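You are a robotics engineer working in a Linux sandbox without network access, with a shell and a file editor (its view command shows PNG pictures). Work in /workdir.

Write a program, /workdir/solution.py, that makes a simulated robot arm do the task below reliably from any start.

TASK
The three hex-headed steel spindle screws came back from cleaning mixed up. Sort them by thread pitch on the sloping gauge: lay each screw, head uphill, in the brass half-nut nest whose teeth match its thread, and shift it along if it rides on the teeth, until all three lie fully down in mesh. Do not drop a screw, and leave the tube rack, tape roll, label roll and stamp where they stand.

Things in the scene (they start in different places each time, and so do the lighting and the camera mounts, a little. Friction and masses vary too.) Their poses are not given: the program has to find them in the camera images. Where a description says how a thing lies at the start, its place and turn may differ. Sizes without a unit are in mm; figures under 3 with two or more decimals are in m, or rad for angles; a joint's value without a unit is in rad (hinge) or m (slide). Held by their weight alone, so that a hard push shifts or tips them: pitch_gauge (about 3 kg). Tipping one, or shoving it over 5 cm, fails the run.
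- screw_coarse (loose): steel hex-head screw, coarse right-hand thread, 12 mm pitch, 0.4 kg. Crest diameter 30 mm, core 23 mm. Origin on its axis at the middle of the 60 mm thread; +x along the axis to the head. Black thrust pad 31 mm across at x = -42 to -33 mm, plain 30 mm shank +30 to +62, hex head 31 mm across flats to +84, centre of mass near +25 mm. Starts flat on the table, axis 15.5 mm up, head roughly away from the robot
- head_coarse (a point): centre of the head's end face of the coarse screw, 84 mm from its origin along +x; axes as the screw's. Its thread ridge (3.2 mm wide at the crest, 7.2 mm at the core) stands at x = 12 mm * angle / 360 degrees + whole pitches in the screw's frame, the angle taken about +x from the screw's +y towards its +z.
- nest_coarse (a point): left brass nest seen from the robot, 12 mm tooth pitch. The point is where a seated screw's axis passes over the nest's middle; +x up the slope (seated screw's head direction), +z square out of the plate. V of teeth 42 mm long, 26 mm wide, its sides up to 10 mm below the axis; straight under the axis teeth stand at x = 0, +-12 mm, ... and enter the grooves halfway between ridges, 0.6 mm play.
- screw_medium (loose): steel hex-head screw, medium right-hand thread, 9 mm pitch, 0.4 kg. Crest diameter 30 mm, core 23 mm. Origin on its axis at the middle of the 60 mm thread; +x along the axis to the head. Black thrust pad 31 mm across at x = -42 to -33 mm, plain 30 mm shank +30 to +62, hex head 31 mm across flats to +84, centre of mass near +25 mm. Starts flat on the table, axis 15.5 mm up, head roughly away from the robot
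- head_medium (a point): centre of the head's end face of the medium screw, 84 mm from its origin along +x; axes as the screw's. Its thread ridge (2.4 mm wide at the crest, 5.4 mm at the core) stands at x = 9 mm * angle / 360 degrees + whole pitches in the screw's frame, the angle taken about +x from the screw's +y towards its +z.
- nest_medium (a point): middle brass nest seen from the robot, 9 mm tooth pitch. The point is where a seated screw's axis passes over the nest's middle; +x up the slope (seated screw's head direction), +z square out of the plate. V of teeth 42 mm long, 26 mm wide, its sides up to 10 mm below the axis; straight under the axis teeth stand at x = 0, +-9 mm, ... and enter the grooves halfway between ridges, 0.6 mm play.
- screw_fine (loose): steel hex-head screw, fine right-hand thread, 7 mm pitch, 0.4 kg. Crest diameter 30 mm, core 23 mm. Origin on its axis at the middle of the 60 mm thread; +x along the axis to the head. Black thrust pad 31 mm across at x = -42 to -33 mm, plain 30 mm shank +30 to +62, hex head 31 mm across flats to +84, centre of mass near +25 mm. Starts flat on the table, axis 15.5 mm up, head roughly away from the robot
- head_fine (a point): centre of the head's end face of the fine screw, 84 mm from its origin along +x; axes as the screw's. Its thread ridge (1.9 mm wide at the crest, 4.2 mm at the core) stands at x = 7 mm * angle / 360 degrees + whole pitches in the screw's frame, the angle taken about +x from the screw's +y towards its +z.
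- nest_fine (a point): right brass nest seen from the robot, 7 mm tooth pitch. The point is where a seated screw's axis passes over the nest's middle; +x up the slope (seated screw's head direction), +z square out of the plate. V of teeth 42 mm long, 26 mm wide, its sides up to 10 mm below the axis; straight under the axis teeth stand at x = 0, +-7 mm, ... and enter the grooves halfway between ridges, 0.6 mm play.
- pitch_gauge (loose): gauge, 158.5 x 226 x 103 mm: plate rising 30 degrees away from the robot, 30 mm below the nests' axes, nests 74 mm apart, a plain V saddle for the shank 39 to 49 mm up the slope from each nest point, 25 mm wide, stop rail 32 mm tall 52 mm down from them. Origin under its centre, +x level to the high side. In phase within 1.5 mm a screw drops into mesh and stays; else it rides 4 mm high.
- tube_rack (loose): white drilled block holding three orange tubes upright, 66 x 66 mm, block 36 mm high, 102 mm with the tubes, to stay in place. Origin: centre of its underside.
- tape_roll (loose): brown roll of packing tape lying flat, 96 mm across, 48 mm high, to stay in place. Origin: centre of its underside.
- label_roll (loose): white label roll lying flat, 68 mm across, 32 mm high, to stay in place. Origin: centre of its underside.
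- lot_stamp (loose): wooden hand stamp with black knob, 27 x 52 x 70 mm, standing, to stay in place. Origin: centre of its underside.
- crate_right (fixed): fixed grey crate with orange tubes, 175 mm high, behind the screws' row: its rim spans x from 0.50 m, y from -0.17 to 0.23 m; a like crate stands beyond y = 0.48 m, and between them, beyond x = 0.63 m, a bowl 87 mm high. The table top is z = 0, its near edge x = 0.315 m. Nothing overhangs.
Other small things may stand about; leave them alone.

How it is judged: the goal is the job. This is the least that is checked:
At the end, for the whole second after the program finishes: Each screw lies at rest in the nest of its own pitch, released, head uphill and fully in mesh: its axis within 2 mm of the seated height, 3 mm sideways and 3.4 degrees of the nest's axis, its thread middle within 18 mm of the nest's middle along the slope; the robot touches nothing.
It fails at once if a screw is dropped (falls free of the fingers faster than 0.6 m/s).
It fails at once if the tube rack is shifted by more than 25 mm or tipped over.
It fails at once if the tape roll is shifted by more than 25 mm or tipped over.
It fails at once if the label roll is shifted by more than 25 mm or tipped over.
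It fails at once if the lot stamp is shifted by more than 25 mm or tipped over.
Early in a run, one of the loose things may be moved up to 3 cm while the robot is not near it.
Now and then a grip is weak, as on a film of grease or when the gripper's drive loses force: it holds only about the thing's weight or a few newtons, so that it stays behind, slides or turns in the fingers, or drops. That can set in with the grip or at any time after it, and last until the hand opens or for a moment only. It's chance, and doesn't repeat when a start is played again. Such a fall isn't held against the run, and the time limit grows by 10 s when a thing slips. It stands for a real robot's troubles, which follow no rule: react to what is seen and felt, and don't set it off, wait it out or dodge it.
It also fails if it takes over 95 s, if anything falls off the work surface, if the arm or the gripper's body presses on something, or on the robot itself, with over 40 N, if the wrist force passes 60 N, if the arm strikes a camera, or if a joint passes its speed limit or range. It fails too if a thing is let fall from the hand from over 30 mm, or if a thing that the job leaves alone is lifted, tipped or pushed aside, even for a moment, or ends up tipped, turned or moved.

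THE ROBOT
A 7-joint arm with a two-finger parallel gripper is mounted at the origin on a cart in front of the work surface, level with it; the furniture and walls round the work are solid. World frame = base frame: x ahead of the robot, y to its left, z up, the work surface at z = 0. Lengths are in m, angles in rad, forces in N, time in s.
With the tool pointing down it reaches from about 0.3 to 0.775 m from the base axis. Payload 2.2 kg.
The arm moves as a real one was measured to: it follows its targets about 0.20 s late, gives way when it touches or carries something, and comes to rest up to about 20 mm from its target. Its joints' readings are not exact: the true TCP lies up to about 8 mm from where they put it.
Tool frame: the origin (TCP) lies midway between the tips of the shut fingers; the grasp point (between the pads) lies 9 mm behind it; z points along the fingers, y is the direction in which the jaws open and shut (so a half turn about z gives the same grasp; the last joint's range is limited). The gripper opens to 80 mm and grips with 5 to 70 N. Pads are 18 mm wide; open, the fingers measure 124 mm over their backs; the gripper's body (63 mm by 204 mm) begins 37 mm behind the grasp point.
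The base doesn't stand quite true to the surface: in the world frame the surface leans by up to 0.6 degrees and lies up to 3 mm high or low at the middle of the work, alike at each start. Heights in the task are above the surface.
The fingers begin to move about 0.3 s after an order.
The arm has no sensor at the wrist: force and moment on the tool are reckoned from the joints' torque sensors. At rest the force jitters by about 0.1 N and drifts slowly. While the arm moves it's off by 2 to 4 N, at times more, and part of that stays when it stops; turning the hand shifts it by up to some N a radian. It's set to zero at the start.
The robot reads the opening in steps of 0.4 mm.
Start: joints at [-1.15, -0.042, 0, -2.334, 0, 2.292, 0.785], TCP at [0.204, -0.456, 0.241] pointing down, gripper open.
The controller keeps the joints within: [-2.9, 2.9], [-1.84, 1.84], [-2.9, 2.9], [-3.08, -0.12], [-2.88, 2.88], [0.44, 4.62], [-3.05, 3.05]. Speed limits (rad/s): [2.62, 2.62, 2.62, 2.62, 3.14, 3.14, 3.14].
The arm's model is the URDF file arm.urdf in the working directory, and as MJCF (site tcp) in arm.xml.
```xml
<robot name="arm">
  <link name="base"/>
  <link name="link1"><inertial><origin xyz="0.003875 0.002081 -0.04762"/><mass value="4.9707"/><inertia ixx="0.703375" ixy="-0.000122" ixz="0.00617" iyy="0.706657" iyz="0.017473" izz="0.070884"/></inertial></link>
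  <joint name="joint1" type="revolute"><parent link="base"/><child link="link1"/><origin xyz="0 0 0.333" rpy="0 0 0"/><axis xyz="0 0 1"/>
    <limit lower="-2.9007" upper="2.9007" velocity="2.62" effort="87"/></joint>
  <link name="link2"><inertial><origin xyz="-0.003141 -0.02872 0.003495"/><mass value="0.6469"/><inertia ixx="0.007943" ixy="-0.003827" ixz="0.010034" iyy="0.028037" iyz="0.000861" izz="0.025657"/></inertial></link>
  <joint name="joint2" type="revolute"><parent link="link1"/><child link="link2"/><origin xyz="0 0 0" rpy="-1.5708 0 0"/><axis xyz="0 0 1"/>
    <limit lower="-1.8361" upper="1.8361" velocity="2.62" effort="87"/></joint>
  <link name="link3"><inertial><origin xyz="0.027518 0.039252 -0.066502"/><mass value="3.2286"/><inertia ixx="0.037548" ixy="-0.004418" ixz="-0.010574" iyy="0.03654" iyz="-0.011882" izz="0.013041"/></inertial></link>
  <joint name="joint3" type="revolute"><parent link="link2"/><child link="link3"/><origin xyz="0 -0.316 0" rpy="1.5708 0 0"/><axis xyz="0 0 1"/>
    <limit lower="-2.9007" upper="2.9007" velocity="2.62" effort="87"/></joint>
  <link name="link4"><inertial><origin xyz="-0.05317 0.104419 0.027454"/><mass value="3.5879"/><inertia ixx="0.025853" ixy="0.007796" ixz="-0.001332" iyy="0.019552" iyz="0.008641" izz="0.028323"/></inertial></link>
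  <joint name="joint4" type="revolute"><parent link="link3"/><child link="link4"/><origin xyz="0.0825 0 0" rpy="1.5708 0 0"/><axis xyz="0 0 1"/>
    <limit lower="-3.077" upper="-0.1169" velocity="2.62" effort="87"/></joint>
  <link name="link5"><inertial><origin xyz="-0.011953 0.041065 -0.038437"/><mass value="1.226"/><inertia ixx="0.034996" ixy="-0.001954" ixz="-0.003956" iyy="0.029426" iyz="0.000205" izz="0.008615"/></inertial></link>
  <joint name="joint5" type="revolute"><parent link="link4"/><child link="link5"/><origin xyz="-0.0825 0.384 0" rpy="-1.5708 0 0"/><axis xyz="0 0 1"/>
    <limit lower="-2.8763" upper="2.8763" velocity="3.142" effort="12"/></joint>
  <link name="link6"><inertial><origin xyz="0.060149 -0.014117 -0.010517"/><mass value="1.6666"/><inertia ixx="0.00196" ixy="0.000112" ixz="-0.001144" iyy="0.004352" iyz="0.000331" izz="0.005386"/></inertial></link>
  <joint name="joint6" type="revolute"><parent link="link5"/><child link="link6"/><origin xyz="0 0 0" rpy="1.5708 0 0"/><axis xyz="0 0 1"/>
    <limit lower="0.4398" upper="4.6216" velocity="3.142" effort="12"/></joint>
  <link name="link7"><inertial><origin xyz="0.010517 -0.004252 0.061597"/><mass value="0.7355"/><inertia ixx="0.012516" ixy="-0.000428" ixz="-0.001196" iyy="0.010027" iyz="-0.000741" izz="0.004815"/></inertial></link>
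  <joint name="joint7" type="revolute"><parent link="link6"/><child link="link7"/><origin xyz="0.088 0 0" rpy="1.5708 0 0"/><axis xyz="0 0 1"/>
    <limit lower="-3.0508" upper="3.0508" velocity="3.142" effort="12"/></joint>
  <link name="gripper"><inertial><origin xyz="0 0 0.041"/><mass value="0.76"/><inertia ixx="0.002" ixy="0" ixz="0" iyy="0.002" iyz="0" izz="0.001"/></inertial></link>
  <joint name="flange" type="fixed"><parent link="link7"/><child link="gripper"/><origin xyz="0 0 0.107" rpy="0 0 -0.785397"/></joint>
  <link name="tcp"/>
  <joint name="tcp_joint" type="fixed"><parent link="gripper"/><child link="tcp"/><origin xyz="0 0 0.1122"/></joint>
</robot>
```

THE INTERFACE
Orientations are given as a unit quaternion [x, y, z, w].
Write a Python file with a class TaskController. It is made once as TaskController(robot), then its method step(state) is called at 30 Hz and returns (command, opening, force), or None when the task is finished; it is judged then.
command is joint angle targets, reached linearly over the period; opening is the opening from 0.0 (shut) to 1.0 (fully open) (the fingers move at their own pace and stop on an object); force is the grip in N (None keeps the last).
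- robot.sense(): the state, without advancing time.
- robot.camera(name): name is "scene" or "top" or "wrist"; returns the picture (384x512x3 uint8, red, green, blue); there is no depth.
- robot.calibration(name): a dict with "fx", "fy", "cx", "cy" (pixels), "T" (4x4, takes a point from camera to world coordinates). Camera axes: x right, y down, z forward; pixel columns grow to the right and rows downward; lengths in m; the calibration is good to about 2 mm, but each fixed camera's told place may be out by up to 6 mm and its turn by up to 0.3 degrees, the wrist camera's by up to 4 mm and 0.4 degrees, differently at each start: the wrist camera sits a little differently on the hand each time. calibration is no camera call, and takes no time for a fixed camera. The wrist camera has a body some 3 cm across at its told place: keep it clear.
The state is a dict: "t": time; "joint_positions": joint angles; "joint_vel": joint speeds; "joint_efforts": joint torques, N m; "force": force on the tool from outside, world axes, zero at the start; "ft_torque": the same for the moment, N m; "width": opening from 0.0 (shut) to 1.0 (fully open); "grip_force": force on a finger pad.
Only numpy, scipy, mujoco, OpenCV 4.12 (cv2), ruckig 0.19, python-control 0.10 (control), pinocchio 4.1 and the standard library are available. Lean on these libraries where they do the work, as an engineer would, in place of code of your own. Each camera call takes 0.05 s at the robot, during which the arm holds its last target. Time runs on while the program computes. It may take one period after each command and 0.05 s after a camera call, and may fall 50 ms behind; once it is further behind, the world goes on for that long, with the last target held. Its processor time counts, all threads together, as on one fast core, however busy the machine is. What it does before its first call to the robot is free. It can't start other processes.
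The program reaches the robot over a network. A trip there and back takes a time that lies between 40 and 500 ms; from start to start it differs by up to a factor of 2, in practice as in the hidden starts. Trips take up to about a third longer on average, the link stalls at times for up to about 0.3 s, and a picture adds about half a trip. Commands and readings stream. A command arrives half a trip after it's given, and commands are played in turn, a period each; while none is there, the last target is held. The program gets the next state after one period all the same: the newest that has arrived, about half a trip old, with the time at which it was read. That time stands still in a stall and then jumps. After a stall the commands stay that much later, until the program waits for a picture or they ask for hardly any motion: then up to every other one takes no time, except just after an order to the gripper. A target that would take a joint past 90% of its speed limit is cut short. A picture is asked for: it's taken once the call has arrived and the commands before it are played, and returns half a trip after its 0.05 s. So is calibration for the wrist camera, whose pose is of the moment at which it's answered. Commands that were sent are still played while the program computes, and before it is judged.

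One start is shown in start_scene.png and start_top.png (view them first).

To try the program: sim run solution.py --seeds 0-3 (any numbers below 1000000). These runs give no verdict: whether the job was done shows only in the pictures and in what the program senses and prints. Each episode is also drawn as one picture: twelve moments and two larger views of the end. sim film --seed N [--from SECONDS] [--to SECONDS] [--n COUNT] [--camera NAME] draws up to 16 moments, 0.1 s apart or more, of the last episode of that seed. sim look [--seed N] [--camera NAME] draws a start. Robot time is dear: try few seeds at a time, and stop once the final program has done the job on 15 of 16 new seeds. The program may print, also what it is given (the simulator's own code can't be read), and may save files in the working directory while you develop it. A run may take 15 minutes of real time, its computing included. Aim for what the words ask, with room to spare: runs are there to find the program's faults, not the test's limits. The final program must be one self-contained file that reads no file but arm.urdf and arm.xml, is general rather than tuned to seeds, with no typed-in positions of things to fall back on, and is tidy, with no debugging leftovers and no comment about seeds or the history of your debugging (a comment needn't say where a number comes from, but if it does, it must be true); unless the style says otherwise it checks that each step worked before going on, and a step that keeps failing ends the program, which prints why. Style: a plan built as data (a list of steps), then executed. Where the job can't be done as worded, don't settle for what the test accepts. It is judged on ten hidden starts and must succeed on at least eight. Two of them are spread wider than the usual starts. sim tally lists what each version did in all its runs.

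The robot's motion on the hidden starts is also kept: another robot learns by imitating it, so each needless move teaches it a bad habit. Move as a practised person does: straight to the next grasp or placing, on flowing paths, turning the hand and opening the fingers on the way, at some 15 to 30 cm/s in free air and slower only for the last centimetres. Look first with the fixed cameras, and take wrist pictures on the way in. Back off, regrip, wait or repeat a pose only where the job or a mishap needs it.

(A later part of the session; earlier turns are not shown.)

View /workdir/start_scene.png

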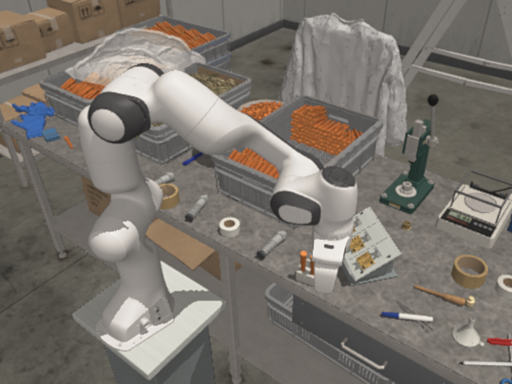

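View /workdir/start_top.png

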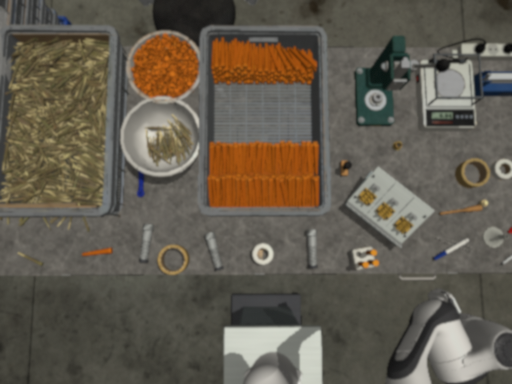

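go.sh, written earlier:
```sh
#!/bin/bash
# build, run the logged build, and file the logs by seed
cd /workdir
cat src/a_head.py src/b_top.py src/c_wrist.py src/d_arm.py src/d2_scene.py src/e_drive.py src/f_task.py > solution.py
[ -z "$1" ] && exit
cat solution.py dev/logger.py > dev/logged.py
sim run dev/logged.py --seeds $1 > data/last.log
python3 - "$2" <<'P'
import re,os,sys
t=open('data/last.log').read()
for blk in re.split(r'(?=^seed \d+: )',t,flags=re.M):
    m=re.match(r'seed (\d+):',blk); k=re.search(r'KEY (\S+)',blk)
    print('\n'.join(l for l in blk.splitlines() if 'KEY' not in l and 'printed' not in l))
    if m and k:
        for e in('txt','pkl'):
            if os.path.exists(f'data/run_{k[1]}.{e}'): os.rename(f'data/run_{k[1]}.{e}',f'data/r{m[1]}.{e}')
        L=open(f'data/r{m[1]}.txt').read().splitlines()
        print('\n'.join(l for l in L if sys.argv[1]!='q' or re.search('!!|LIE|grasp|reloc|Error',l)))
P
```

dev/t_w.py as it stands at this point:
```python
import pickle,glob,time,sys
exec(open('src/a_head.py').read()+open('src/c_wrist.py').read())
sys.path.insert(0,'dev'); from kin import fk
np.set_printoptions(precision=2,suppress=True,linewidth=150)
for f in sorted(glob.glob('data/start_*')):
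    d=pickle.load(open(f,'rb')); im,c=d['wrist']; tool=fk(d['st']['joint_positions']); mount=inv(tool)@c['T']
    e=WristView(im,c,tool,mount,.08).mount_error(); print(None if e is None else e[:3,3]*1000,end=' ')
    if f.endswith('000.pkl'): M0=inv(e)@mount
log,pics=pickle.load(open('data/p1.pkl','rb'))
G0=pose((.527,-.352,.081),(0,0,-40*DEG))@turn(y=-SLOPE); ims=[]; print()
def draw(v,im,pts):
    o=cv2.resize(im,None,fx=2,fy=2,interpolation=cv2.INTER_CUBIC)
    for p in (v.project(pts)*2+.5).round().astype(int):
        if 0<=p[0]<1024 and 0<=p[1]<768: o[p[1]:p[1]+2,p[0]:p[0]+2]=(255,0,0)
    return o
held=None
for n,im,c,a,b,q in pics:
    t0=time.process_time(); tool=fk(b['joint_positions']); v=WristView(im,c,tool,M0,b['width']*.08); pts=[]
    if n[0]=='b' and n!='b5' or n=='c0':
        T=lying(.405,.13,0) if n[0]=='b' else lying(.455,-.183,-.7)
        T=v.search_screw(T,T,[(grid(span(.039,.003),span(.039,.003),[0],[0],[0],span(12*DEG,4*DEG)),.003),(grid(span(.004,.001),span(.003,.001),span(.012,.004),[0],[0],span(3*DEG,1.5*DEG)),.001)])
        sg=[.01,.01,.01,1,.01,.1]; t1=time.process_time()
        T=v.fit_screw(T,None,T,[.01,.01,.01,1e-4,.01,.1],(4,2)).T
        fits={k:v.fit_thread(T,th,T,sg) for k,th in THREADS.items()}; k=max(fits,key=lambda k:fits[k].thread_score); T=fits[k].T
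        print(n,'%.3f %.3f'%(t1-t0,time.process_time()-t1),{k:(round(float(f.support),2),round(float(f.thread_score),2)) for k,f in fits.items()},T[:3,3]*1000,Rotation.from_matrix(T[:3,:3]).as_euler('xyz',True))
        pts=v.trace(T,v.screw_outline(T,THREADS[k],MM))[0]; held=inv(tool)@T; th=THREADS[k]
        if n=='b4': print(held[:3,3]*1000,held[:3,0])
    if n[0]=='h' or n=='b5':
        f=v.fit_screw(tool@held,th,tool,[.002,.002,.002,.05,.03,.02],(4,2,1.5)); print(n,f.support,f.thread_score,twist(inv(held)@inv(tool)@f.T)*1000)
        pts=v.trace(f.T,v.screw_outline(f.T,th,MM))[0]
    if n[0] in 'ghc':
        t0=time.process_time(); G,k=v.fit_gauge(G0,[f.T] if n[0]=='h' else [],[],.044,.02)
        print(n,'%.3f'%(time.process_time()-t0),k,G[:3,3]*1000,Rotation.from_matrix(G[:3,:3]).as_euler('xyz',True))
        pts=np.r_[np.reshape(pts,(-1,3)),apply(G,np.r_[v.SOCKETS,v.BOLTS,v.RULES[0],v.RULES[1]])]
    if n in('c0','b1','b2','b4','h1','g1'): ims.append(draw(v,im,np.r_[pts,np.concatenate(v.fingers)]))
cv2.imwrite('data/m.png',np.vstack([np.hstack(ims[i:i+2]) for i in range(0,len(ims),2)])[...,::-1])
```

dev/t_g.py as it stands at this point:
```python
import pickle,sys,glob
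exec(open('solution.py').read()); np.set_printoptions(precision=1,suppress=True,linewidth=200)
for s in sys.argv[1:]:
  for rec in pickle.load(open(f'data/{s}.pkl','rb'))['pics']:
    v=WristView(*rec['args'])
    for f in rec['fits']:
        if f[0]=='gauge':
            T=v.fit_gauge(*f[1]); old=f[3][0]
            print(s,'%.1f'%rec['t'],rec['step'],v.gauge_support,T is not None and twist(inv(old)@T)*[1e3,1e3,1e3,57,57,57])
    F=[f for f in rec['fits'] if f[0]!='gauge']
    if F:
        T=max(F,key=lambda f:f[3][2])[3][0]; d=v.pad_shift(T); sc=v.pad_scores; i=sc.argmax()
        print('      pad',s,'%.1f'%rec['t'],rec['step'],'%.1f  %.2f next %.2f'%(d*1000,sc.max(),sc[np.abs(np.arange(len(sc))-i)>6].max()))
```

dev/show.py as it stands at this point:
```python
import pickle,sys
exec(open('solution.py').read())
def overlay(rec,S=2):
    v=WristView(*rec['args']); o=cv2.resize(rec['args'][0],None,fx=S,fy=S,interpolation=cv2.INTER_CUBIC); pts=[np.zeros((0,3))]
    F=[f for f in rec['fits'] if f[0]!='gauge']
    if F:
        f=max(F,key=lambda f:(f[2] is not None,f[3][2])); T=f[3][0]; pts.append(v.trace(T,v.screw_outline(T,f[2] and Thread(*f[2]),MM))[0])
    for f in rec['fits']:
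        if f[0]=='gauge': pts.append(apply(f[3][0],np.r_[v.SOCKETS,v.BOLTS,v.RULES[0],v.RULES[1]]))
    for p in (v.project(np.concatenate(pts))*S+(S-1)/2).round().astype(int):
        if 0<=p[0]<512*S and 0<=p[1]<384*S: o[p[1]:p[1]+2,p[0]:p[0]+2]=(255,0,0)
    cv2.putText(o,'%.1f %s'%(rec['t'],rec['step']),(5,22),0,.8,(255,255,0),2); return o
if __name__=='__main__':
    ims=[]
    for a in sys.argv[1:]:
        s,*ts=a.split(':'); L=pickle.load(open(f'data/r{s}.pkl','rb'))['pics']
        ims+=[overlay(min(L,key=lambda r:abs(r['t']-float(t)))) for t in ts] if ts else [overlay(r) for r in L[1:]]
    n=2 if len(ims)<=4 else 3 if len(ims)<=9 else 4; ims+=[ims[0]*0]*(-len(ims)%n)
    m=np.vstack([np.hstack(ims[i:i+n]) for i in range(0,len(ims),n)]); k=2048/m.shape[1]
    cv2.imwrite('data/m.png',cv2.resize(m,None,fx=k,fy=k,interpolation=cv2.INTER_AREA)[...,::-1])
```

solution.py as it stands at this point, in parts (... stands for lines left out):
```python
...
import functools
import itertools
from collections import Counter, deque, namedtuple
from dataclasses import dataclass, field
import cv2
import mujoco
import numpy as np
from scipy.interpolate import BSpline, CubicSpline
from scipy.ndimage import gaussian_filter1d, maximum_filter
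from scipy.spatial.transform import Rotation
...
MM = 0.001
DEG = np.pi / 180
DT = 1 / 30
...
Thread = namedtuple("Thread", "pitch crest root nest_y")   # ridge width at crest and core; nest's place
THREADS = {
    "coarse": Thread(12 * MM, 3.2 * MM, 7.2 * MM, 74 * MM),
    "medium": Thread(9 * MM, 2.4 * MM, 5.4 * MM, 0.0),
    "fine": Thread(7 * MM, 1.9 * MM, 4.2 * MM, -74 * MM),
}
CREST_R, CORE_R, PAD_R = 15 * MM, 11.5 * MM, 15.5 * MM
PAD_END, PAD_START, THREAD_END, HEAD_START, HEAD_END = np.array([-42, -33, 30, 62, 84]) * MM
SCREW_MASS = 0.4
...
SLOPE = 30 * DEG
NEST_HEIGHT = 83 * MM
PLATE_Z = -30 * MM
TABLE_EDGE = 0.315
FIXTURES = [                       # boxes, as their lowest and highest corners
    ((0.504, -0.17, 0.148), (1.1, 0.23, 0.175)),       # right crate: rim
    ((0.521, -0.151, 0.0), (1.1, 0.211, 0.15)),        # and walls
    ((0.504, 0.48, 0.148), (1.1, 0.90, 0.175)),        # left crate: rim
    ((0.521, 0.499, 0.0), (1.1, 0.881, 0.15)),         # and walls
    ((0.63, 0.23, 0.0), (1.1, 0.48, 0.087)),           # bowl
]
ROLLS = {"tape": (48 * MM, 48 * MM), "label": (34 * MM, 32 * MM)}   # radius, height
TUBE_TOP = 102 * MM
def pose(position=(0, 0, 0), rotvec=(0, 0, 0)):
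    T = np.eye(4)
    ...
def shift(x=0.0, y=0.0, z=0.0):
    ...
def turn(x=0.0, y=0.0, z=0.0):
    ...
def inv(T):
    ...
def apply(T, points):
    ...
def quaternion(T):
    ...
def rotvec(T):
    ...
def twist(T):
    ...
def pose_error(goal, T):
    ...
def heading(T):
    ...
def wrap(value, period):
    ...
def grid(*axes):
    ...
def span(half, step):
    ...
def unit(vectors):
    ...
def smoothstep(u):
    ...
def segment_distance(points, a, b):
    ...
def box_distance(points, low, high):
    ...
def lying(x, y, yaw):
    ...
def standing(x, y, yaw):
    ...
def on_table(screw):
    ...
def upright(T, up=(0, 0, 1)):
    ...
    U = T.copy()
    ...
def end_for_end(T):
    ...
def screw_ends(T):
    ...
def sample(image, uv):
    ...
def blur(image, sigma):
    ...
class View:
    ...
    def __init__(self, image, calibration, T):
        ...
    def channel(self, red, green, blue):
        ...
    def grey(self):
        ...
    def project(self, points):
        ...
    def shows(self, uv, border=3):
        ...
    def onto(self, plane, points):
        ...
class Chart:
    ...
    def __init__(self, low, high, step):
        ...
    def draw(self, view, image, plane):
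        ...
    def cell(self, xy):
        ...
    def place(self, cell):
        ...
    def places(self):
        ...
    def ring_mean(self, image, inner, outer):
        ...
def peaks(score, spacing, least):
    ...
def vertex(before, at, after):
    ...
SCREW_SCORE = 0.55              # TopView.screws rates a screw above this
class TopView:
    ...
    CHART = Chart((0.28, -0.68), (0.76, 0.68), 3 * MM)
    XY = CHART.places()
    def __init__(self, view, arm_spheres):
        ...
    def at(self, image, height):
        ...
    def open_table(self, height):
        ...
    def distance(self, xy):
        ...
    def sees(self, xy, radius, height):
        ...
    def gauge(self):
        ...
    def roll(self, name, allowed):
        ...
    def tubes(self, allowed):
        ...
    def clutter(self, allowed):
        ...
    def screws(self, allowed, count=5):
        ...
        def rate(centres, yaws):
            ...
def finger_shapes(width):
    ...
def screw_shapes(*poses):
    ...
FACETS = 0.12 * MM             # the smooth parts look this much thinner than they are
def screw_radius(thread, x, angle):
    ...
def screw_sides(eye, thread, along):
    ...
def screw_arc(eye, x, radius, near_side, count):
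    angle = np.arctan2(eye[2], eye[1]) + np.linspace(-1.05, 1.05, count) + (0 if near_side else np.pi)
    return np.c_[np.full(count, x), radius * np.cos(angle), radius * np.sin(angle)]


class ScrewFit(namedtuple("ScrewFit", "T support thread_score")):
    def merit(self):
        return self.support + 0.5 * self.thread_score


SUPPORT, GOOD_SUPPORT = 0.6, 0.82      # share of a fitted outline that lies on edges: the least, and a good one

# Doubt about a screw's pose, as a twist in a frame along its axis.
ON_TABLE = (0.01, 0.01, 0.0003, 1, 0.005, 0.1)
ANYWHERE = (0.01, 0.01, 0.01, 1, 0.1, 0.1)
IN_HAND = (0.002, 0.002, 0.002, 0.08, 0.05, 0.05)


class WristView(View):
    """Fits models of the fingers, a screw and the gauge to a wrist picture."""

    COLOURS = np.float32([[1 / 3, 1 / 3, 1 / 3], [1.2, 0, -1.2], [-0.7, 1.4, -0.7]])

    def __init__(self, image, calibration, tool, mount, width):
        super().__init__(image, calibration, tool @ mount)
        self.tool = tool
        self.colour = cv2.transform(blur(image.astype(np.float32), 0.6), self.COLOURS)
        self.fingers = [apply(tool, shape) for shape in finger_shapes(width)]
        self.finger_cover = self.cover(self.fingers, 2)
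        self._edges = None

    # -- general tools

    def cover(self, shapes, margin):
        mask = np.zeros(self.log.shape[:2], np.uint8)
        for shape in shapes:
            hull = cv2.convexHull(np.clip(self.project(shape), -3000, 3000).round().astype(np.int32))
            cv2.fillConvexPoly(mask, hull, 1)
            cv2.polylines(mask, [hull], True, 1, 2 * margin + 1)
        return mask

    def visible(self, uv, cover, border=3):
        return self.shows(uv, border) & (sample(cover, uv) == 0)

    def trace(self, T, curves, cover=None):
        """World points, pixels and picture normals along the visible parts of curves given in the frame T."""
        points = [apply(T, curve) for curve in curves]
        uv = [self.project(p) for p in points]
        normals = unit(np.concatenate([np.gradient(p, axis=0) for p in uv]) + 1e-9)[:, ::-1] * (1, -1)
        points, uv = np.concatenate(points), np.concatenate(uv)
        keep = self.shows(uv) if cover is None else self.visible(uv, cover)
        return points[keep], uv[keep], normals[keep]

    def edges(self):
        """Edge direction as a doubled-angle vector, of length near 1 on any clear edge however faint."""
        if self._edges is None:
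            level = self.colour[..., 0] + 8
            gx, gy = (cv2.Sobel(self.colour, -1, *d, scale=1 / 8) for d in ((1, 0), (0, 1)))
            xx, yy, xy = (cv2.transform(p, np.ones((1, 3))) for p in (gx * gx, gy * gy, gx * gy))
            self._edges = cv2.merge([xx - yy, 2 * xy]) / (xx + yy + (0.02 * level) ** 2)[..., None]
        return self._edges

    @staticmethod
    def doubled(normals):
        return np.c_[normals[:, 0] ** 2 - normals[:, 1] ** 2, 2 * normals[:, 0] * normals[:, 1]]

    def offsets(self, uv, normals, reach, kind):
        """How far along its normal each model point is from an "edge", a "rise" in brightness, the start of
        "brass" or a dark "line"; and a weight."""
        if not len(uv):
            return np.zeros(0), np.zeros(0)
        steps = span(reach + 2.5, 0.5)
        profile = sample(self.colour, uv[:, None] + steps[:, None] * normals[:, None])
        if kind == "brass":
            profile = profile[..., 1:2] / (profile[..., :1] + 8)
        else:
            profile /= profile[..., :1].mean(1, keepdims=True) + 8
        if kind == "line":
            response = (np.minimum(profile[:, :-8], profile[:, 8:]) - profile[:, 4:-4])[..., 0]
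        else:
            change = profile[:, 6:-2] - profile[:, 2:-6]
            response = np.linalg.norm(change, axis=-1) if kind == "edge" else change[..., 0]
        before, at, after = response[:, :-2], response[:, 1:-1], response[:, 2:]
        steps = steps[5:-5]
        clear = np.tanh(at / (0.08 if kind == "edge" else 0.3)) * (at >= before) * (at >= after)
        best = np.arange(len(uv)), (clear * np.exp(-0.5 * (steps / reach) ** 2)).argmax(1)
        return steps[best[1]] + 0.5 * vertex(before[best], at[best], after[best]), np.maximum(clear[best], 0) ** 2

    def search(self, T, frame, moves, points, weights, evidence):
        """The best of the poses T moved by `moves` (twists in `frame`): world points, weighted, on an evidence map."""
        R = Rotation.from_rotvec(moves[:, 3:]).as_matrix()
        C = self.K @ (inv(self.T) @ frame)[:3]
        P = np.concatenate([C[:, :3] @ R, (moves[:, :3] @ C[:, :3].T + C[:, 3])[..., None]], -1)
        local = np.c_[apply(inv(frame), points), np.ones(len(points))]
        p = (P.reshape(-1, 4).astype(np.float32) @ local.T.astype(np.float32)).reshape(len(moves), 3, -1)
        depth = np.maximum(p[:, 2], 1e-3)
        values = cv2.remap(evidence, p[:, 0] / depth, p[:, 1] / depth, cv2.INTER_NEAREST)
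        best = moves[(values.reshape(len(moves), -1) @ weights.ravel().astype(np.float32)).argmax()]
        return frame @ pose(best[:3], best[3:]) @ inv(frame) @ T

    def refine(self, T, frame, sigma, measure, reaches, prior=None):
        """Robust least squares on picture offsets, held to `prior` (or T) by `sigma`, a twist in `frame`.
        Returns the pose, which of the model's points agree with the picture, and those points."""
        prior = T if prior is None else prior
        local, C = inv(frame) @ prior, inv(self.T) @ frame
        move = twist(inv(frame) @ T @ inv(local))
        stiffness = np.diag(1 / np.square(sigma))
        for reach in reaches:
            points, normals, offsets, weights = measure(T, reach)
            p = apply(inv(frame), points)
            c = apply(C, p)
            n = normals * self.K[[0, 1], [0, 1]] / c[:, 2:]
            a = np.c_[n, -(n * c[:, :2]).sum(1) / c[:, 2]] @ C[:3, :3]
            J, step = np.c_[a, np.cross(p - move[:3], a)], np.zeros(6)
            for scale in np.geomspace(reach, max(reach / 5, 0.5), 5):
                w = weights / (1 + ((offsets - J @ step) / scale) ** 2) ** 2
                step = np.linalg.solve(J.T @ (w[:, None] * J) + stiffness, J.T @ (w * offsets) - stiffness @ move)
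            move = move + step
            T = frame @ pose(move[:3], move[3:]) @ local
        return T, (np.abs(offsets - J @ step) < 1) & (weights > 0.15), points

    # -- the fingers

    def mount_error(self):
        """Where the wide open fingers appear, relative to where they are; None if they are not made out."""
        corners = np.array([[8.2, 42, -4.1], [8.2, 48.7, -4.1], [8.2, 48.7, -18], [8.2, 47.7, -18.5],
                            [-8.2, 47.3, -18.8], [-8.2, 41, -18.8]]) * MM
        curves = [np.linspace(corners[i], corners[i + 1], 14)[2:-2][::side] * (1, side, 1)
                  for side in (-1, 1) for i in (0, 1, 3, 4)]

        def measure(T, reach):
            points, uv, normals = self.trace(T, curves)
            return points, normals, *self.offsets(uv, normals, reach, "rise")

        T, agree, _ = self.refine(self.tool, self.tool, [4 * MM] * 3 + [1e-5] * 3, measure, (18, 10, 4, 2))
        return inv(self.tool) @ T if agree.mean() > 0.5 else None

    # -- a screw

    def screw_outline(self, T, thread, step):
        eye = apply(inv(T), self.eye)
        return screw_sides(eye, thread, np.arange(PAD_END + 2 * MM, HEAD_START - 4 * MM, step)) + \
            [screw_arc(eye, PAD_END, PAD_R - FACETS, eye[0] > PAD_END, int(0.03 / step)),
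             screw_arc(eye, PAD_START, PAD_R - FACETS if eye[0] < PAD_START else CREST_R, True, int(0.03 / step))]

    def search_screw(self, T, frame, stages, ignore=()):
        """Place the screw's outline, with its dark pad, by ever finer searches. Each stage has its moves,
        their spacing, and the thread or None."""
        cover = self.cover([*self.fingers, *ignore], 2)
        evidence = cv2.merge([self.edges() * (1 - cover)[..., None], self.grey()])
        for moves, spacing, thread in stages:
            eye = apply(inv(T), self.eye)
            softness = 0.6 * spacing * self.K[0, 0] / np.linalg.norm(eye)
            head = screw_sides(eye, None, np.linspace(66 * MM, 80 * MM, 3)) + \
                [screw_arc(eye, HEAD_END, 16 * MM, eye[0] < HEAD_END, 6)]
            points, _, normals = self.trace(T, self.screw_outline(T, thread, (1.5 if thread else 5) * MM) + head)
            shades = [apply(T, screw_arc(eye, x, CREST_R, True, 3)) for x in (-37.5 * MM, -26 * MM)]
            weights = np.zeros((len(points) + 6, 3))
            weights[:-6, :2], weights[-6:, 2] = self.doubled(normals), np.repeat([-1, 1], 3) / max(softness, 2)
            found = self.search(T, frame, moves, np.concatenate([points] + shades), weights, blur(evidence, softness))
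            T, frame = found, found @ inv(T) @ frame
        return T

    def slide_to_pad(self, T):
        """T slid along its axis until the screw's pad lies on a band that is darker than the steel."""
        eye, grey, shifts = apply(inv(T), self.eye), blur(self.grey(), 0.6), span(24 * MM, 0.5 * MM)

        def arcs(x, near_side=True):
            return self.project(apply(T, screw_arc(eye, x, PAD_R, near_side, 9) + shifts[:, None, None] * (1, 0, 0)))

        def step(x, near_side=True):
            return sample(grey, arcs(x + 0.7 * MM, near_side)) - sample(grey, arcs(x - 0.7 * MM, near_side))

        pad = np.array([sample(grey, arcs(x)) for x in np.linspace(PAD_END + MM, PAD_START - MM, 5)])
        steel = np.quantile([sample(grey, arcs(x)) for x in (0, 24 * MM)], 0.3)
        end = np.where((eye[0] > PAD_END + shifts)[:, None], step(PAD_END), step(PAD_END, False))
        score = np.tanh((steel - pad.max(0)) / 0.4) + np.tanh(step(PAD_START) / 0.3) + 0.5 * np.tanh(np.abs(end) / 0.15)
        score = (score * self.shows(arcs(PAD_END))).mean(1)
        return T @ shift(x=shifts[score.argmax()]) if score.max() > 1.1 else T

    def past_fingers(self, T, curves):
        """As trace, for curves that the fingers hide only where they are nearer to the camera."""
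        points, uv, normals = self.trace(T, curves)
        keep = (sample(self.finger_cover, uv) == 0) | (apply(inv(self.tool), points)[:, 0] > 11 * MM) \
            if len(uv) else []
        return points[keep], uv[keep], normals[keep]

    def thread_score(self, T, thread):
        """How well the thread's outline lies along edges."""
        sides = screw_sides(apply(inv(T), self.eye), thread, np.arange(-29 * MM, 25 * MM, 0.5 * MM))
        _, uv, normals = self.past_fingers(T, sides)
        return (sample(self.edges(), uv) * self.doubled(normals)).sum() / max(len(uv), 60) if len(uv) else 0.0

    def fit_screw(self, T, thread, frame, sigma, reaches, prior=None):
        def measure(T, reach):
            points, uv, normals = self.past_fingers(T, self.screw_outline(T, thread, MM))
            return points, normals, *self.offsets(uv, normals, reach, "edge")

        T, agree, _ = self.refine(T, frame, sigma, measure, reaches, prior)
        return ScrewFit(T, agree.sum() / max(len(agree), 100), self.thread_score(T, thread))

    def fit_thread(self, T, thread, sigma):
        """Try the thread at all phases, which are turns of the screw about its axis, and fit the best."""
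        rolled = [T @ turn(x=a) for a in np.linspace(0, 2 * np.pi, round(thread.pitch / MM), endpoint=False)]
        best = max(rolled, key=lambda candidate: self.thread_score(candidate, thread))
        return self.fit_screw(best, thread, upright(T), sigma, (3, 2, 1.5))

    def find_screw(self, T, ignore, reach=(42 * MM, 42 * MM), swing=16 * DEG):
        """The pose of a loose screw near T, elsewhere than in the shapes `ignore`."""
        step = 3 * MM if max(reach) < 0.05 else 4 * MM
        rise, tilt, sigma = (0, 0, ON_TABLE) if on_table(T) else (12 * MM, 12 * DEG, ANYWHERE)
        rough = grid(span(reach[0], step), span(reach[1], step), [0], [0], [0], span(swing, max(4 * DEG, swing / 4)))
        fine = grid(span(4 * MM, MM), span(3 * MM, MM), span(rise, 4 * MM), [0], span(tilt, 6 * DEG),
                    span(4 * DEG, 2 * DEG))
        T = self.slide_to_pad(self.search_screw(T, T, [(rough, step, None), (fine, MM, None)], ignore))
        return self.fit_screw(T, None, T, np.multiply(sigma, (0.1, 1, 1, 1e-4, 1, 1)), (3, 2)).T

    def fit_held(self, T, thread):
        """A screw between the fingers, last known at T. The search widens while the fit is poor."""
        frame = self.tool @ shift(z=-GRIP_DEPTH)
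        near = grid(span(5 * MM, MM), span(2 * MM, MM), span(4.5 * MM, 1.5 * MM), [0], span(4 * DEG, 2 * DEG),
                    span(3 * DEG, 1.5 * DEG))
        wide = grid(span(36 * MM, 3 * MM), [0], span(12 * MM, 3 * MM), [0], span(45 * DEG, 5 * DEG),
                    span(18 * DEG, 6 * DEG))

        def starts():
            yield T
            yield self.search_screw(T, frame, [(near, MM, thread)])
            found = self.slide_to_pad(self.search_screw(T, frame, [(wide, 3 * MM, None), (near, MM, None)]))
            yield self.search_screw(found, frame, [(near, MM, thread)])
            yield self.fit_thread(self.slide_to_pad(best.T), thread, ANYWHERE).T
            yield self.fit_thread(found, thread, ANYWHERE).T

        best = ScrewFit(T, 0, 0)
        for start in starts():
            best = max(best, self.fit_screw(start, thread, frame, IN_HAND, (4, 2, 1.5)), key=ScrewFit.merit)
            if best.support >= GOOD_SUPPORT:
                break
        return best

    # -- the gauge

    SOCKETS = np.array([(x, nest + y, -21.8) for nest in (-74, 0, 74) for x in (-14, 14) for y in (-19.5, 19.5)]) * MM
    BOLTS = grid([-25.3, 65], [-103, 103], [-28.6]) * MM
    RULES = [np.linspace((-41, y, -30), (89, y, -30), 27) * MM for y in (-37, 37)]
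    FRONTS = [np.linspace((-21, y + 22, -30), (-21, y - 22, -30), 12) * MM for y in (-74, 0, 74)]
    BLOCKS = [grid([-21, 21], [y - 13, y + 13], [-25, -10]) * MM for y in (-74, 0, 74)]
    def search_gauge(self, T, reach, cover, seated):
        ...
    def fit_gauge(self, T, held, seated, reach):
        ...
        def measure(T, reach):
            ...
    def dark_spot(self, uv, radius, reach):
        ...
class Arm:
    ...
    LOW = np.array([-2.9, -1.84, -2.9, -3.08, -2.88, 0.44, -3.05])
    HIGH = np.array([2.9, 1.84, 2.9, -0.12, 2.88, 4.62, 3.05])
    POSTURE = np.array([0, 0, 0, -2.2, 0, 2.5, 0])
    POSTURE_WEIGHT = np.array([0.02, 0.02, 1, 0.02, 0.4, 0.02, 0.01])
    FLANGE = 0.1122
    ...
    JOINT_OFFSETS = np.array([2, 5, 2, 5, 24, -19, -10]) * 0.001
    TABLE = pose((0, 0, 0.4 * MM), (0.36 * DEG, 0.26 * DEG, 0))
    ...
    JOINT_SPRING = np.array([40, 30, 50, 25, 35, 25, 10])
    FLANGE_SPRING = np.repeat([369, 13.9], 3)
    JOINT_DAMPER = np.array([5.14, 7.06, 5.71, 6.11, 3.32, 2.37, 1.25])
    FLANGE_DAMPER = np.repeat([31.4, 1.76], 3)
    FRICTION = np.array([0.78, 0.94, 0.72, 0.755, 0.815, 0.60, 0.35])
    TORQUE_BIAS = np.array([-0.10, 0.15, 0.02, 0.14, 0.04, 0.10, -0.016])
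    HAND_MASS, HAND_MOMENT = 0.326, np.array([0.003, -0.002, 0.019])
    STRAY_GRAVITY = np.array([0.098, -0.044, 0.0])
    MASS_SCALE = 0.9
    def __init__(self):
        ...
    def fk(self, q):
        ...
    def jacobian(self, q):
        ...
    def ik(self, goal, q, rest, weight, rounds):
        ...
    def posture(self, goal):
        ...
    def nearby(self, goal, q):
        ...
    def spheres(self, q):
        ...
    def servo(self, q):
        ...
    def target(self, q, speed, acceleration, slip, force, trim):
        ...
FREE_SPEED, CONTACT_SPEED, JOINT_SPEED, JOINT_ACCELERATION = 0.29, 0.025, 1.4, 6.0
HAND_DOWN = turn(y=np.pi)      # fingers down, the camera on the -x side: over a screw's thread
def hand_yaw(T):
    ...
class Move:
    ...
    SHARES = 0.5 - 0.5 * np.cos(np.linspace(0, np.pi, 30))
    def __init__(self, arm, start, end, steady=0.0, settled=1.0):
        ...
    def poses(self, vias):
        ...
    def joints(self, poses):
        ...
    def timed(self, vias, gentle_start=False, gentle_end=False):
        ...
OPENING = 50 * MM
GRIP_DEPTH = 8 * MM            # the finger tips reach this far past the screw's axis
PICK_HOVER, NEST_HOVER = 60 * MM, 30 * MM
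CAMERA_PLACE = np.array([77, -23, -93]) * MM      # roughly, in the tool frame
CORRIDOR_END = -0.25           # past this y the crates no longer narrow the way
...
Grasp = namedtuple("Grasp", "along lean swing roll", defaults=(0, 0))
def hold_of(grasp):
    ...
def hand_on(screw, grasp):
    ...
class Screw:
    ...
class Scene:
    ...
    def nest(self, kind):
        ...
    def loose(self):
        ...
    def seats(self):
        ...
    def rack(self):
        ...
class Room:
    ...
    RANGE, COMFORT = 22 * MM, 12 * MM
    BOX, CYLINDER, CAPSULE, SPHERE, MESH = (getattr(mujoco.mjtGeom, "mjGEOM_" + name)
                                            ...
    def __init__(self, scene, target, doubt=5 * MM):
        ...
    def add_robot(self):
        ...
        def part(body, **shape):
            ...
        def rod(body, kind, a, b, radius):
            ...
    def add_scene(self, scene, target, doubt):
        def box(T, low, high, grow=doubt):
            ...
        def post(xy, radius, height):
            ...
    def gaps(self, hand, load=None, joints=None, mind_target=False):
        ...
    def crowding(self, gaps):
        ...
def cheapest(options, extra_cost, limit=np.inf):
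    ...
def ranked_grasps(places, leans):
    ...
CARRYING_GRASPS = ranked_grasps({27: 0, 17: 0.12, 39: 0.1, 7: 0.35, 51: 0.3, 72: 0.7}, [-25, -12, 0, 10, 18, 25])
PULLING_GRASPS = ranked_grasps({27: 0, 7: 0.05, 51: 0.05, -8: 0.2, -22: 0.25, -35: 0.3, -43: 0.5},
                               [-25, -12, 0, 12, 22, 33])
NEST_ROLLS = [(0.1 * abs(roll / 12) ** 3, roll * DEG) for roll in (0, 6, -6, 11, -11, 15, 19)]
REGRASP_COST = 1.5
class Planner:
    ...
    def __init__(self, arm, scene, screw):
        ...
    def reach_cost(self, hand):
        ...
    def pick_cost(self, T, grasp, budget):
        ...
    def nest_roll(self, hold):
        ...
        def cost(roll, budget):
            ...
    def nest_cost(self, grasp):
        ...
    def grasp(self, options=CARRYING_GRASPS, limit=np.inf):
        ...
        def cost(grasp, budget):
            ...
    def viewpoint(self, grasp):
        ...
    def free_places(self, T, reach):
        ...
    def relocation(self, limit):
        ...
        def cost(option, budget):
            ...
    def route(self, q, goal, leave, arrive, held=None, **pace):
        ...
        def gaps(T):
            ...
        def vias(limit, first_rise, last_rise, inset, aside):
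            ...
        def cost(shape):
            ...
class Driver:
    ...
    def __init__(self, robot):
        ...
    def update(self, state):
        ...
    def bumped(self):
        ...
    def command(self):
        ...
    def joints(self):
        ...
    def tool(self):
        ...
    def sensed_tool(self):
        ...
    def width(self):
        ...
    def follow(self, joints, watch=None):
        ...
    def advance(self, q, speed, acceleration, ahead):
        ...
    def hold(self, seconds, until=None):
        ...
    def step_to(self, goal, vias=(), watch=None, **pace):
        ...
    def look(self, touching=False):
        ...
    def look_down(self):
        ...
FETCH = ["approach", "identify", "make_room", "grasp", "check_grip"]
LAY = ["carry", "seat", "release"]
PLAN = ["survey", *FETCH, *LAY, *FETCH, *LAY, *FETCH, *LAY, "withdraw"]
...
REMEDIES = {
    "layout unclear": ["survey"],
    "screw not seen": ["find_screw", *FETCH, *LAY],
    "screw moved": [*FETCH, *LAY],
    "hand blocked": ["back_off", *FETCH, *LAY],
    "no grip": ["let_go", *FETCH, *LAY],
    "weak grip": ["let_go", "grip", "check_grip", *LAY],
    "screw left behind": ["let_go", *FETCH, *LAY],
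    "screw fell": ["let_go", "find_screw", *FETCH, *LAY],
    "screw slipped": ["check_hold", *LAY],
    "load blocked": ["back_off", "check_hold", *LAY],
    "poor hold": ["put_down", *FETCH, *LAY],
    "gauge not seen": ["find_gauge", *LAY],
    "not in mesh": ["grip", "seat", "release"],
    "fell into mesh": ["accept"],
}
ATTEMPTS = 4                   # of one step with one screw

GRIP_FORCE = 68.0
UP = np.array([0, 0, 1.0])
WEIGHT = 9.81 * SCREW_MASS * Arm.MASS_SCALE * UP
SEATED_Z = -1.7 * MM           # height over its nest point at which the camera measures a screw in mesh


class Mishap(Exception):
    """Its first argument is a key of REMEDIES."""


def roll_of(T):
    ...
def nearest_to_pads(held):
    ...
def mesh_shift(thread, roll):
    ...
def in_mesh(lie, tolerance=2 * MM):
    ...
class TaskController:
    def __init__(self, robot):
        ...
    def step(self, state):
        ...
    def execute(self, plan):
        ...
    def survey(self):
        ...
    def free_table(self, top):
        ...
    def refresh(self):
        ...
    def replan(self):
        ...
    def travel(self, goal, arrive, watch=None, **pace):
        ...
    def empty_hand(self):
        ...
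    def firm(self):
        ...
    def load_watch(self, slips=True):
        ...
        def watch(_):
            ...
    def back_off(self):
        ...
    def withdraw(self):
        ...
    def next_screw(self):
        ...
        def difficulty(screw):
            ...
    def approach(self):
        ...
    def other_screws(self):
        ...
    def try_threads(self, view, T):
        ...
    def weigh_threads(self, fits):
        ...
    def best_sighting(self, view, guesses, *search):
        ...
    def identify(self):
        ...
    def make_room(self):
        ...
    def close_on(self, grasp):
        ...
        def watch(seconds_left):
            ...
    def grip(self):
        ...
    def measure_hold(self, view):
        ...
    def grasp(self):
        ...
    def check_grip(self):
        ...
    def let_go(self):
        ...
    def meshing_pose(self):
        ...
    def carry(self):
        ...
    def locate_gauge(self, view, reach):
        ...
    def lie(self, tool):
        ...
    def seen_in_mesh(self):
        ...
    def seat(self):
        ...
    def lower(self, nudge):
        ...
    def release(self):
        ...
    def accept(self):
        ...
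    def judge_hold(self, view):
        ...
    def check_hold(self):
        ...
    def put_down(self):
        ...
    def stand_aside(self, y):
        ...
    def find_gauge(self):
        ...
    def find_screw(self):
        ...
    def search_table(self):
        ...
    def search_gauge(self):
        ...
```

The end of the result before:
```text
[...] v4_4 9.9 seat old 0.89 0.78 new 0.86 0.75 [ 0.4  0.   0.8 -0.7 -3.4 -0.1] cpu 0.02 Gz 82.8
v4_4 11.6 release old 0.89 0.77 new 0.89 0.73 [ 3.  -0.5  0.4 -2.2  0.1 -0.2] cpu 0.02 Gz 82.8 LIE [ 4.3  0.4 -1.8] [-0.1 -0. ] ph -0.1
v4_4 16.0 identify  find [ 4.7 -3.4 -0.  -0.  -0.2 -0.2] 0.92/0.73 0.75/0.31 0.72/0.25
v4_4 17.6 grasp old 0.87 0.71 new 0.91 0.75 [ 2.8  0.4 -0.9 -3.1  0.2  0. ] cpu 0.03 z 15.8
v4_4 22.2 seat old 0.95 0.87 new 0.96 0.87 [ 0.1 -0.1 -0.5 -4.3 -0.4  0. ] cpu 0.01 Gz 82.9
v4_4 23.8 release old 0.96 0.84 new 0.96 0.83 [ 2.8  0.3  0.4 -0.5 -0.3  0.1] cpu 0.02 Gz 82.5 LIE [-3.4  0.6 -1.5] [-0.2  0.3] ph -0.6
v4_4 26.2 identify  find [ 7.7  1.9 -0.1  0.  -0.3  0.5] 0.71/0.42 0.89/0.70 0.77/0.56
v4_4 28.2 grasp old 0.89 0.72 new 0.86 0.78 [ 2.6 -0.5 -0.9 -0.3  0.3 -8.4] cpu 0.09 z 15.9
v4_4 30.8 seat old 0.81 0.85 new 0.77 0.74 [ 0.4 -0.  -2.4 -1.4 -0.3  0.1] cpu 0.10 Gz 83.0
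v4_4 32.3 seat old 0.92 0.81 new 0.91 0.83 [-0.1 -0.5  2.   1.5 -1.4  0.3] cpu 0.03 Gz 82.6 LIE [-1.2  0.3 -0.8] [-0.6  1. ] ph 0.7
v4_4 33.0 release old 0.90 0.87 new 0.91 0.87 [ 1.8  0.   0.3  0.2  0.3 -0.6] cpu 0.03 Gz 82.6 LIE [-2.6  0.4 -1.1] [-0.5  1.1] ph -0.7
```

```bash
cd /workdir && python3 - <<'E'
p='src/c_wrist.py'; s=open(p).read()
a=s.index("        wide = grid(span(36"); b=s.index("    # -- the gauge")
s=s[:a]+'''        wide = grid(span(30 * MM, 3 * MM), [0], np.arange(-2, 4) * 3 * MM, [0], span(12 * DEG, 4 * DEG), [0])
        aslant = np.arcsin(self.tool[:3, 1] @ T[:3, 0])

        def starts():
            yield T
            yield self.search_screw(T, frame, [(near, MM, thread)])
            for depth in (3 * MM, -3 * MM):
                yield shift(*depth * unit(T[:3, 3] - self.eye)) @ best.T
            yield self.fit_thread(self.slide_to_pad(best.T), thread, ANYWHERE).T
            for pitch, yaw in grid(np.array([0, -25, 25, -50, 50]) * DEG, [0, aslant] if abs(aslant) > 0.06 else [0]):
                slipped = frame @ turn(y=pitch) @ turn(z=yaw) @ inv(frame) @ T
                found = self.slide_to_pad(self.search_screw(slipped, frame, [(wide, 3 * MM, None)]))
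                yield self.search_screw(found, frame, [(near, MM, thread)])

        best = ScrewFit(T, 0, 0)
        for start in starts():
            best = max(best, self.fit_screw(start, thread, frame, IN_HAND, (4, 2, 1.5)), key=ScrewFit.merit)
            if best.merit() >= GOOD_MERIT:
                break
        return best

'''+s[b:]
s=s.replace('''SUPPORT, GOOD_SUPPORT = 0.6, 0.82      # share of a fitted outline that lies on edges: the least, and a good one
''','''SUPPORT = 0.6                  # least share of a fitted outline that must lie on edges
GOOD_MERIT = 1.15              # a fit this good needs no further search
''')
open(p,'w').write(s)
E
sed -i 's/^SEATED_Z = -1.7/SEATED_Z = -1.2/' src/f_task.py; dev/go.sh
cat > dev/t_slip.py <<'E'
# start fit_held from poses that differ from the truth as after a slip
import pickle,sys,time
exec(open('solution.py').read()); np.set_printoptions(precision=1,suppress=True,linewidth=200)
arm=Arm(); SC=[1e3,1e3,1e3,57,57,57]; rng=np.random.default_rng(0); res=[]
for s in sys.argv[1:]:
  for rec in pickle.load(open(f'data/{s}.pkl','rb'))['pics']:
    for n,T,th,r in rec['fits']:
      if n=='fit_held' and r[1]>.8 and not(s=='v4_2' and rec['t']>23):
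        v=WristView(*rec['args']); th=Thread(*th); G=v.tool@shift(z=-.008); f0=v.fit_held(r[0],th)
        for big in(0,1):
            m=rng.uniform(-1,1,3)*([20e-3,4e-3,25*DEG] if big else [4e-3,3e-3,4*DEG])
            t=time.process_time(); f=v.fit_held(G@inv(pose((m[0],0,m[1]+.003*big),(0,m[2],0)))@inv(G)@f0.T,th); e=twist(inv(f0.T)@f.T)*SC
            ok=abs(e[[0,1,2,4,5]]).max()<1.2 and abs(e[3])<20; res.append((big,ok,time.process_time()-t))
            if not ok: print(s,'%.1f'%rec['t'],m*[1e3,1e3,57],'true %.2f got %.2f %.2f'%(f0.merit(),f.merit(),f.support),e)
res=np.array(res,float)
for b in(0,1): print(b,res[res[:,0]==b,1:].mean(0)*[100,1000],res[:,2].max())
E
OMP_NUM_THREADS=1 python3 dev/t_slip.py old_r0 v4_1 v4_2 v4_3 v4_4
cat > dev/t_z.py <<'E'
import pickle,sys
exec(open('solution.py').read()); exec(open('dev/show.py').read().split("if __name__")[0]); arm=Arm()
rec=min(pickle.load(open('data/v4_1.pkl','rb'))['pics'],key=lambda r:abs(r['t']-54.5)); a=list(rec['args']); a[2]=arm.fk(rec['q']+Arm.JOINT_OFFSETS); v=WristView(*a); A=rec['finds'][0][0]
T=v.find_screw(lying(*A[0][:2,3],heading(A[0])),A[1]); f=v.fit_thread(T,THREADS['coarse'],ON_TABLE); rec['args']=a; rec['fits']=[('x',0,tuple(THREADS['coarse']),f)]
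o=overlay(rec,8); cv2.imwrite('data/m.png',np.hstack([o[1100:2400,1600:2400],cv2.resize(a[0],None,fx=8,fy=8)[1100:2400,1600:2400]])[...,::-1])
E
python3 dev/t_z.py
```

View /workdir/data/m.png

```text
v4_1 6.3 [-2.4  2.7 -1.1] true 1.28 got 1.21 0.77 [-0.8 -0.1  0.1 -0.5  0.3  1.4]
v4_1 12.1 [-0.1  0.2 14.2] true 1.28 got 0.83 0.60 [-30.9  -2.7   1.8   0.8   2.5   3.5]
v4_2 22.5 [-17.6  -1.   -3.5] true 1.26 got 1.04 0.68 [-3.6 -2.   1.4  6.6  0.6  1.5]
v4_4 11.6 [13.4 -0.9 -8.7] true 1.26 got 1.19 0.74 [13.7  0.1 -0.   0.4 -0.1 -0.3]
v4_4 33.0 [-17.1  -0.2  -3.6] true 1.34 got 1.37 0.93 [ -0.    0.   -0.  -32.    0.1   0. ]
0 [98.  17.9] 0.30030466099999975
1 [91.8 80.2] 0.30030466099999975
```

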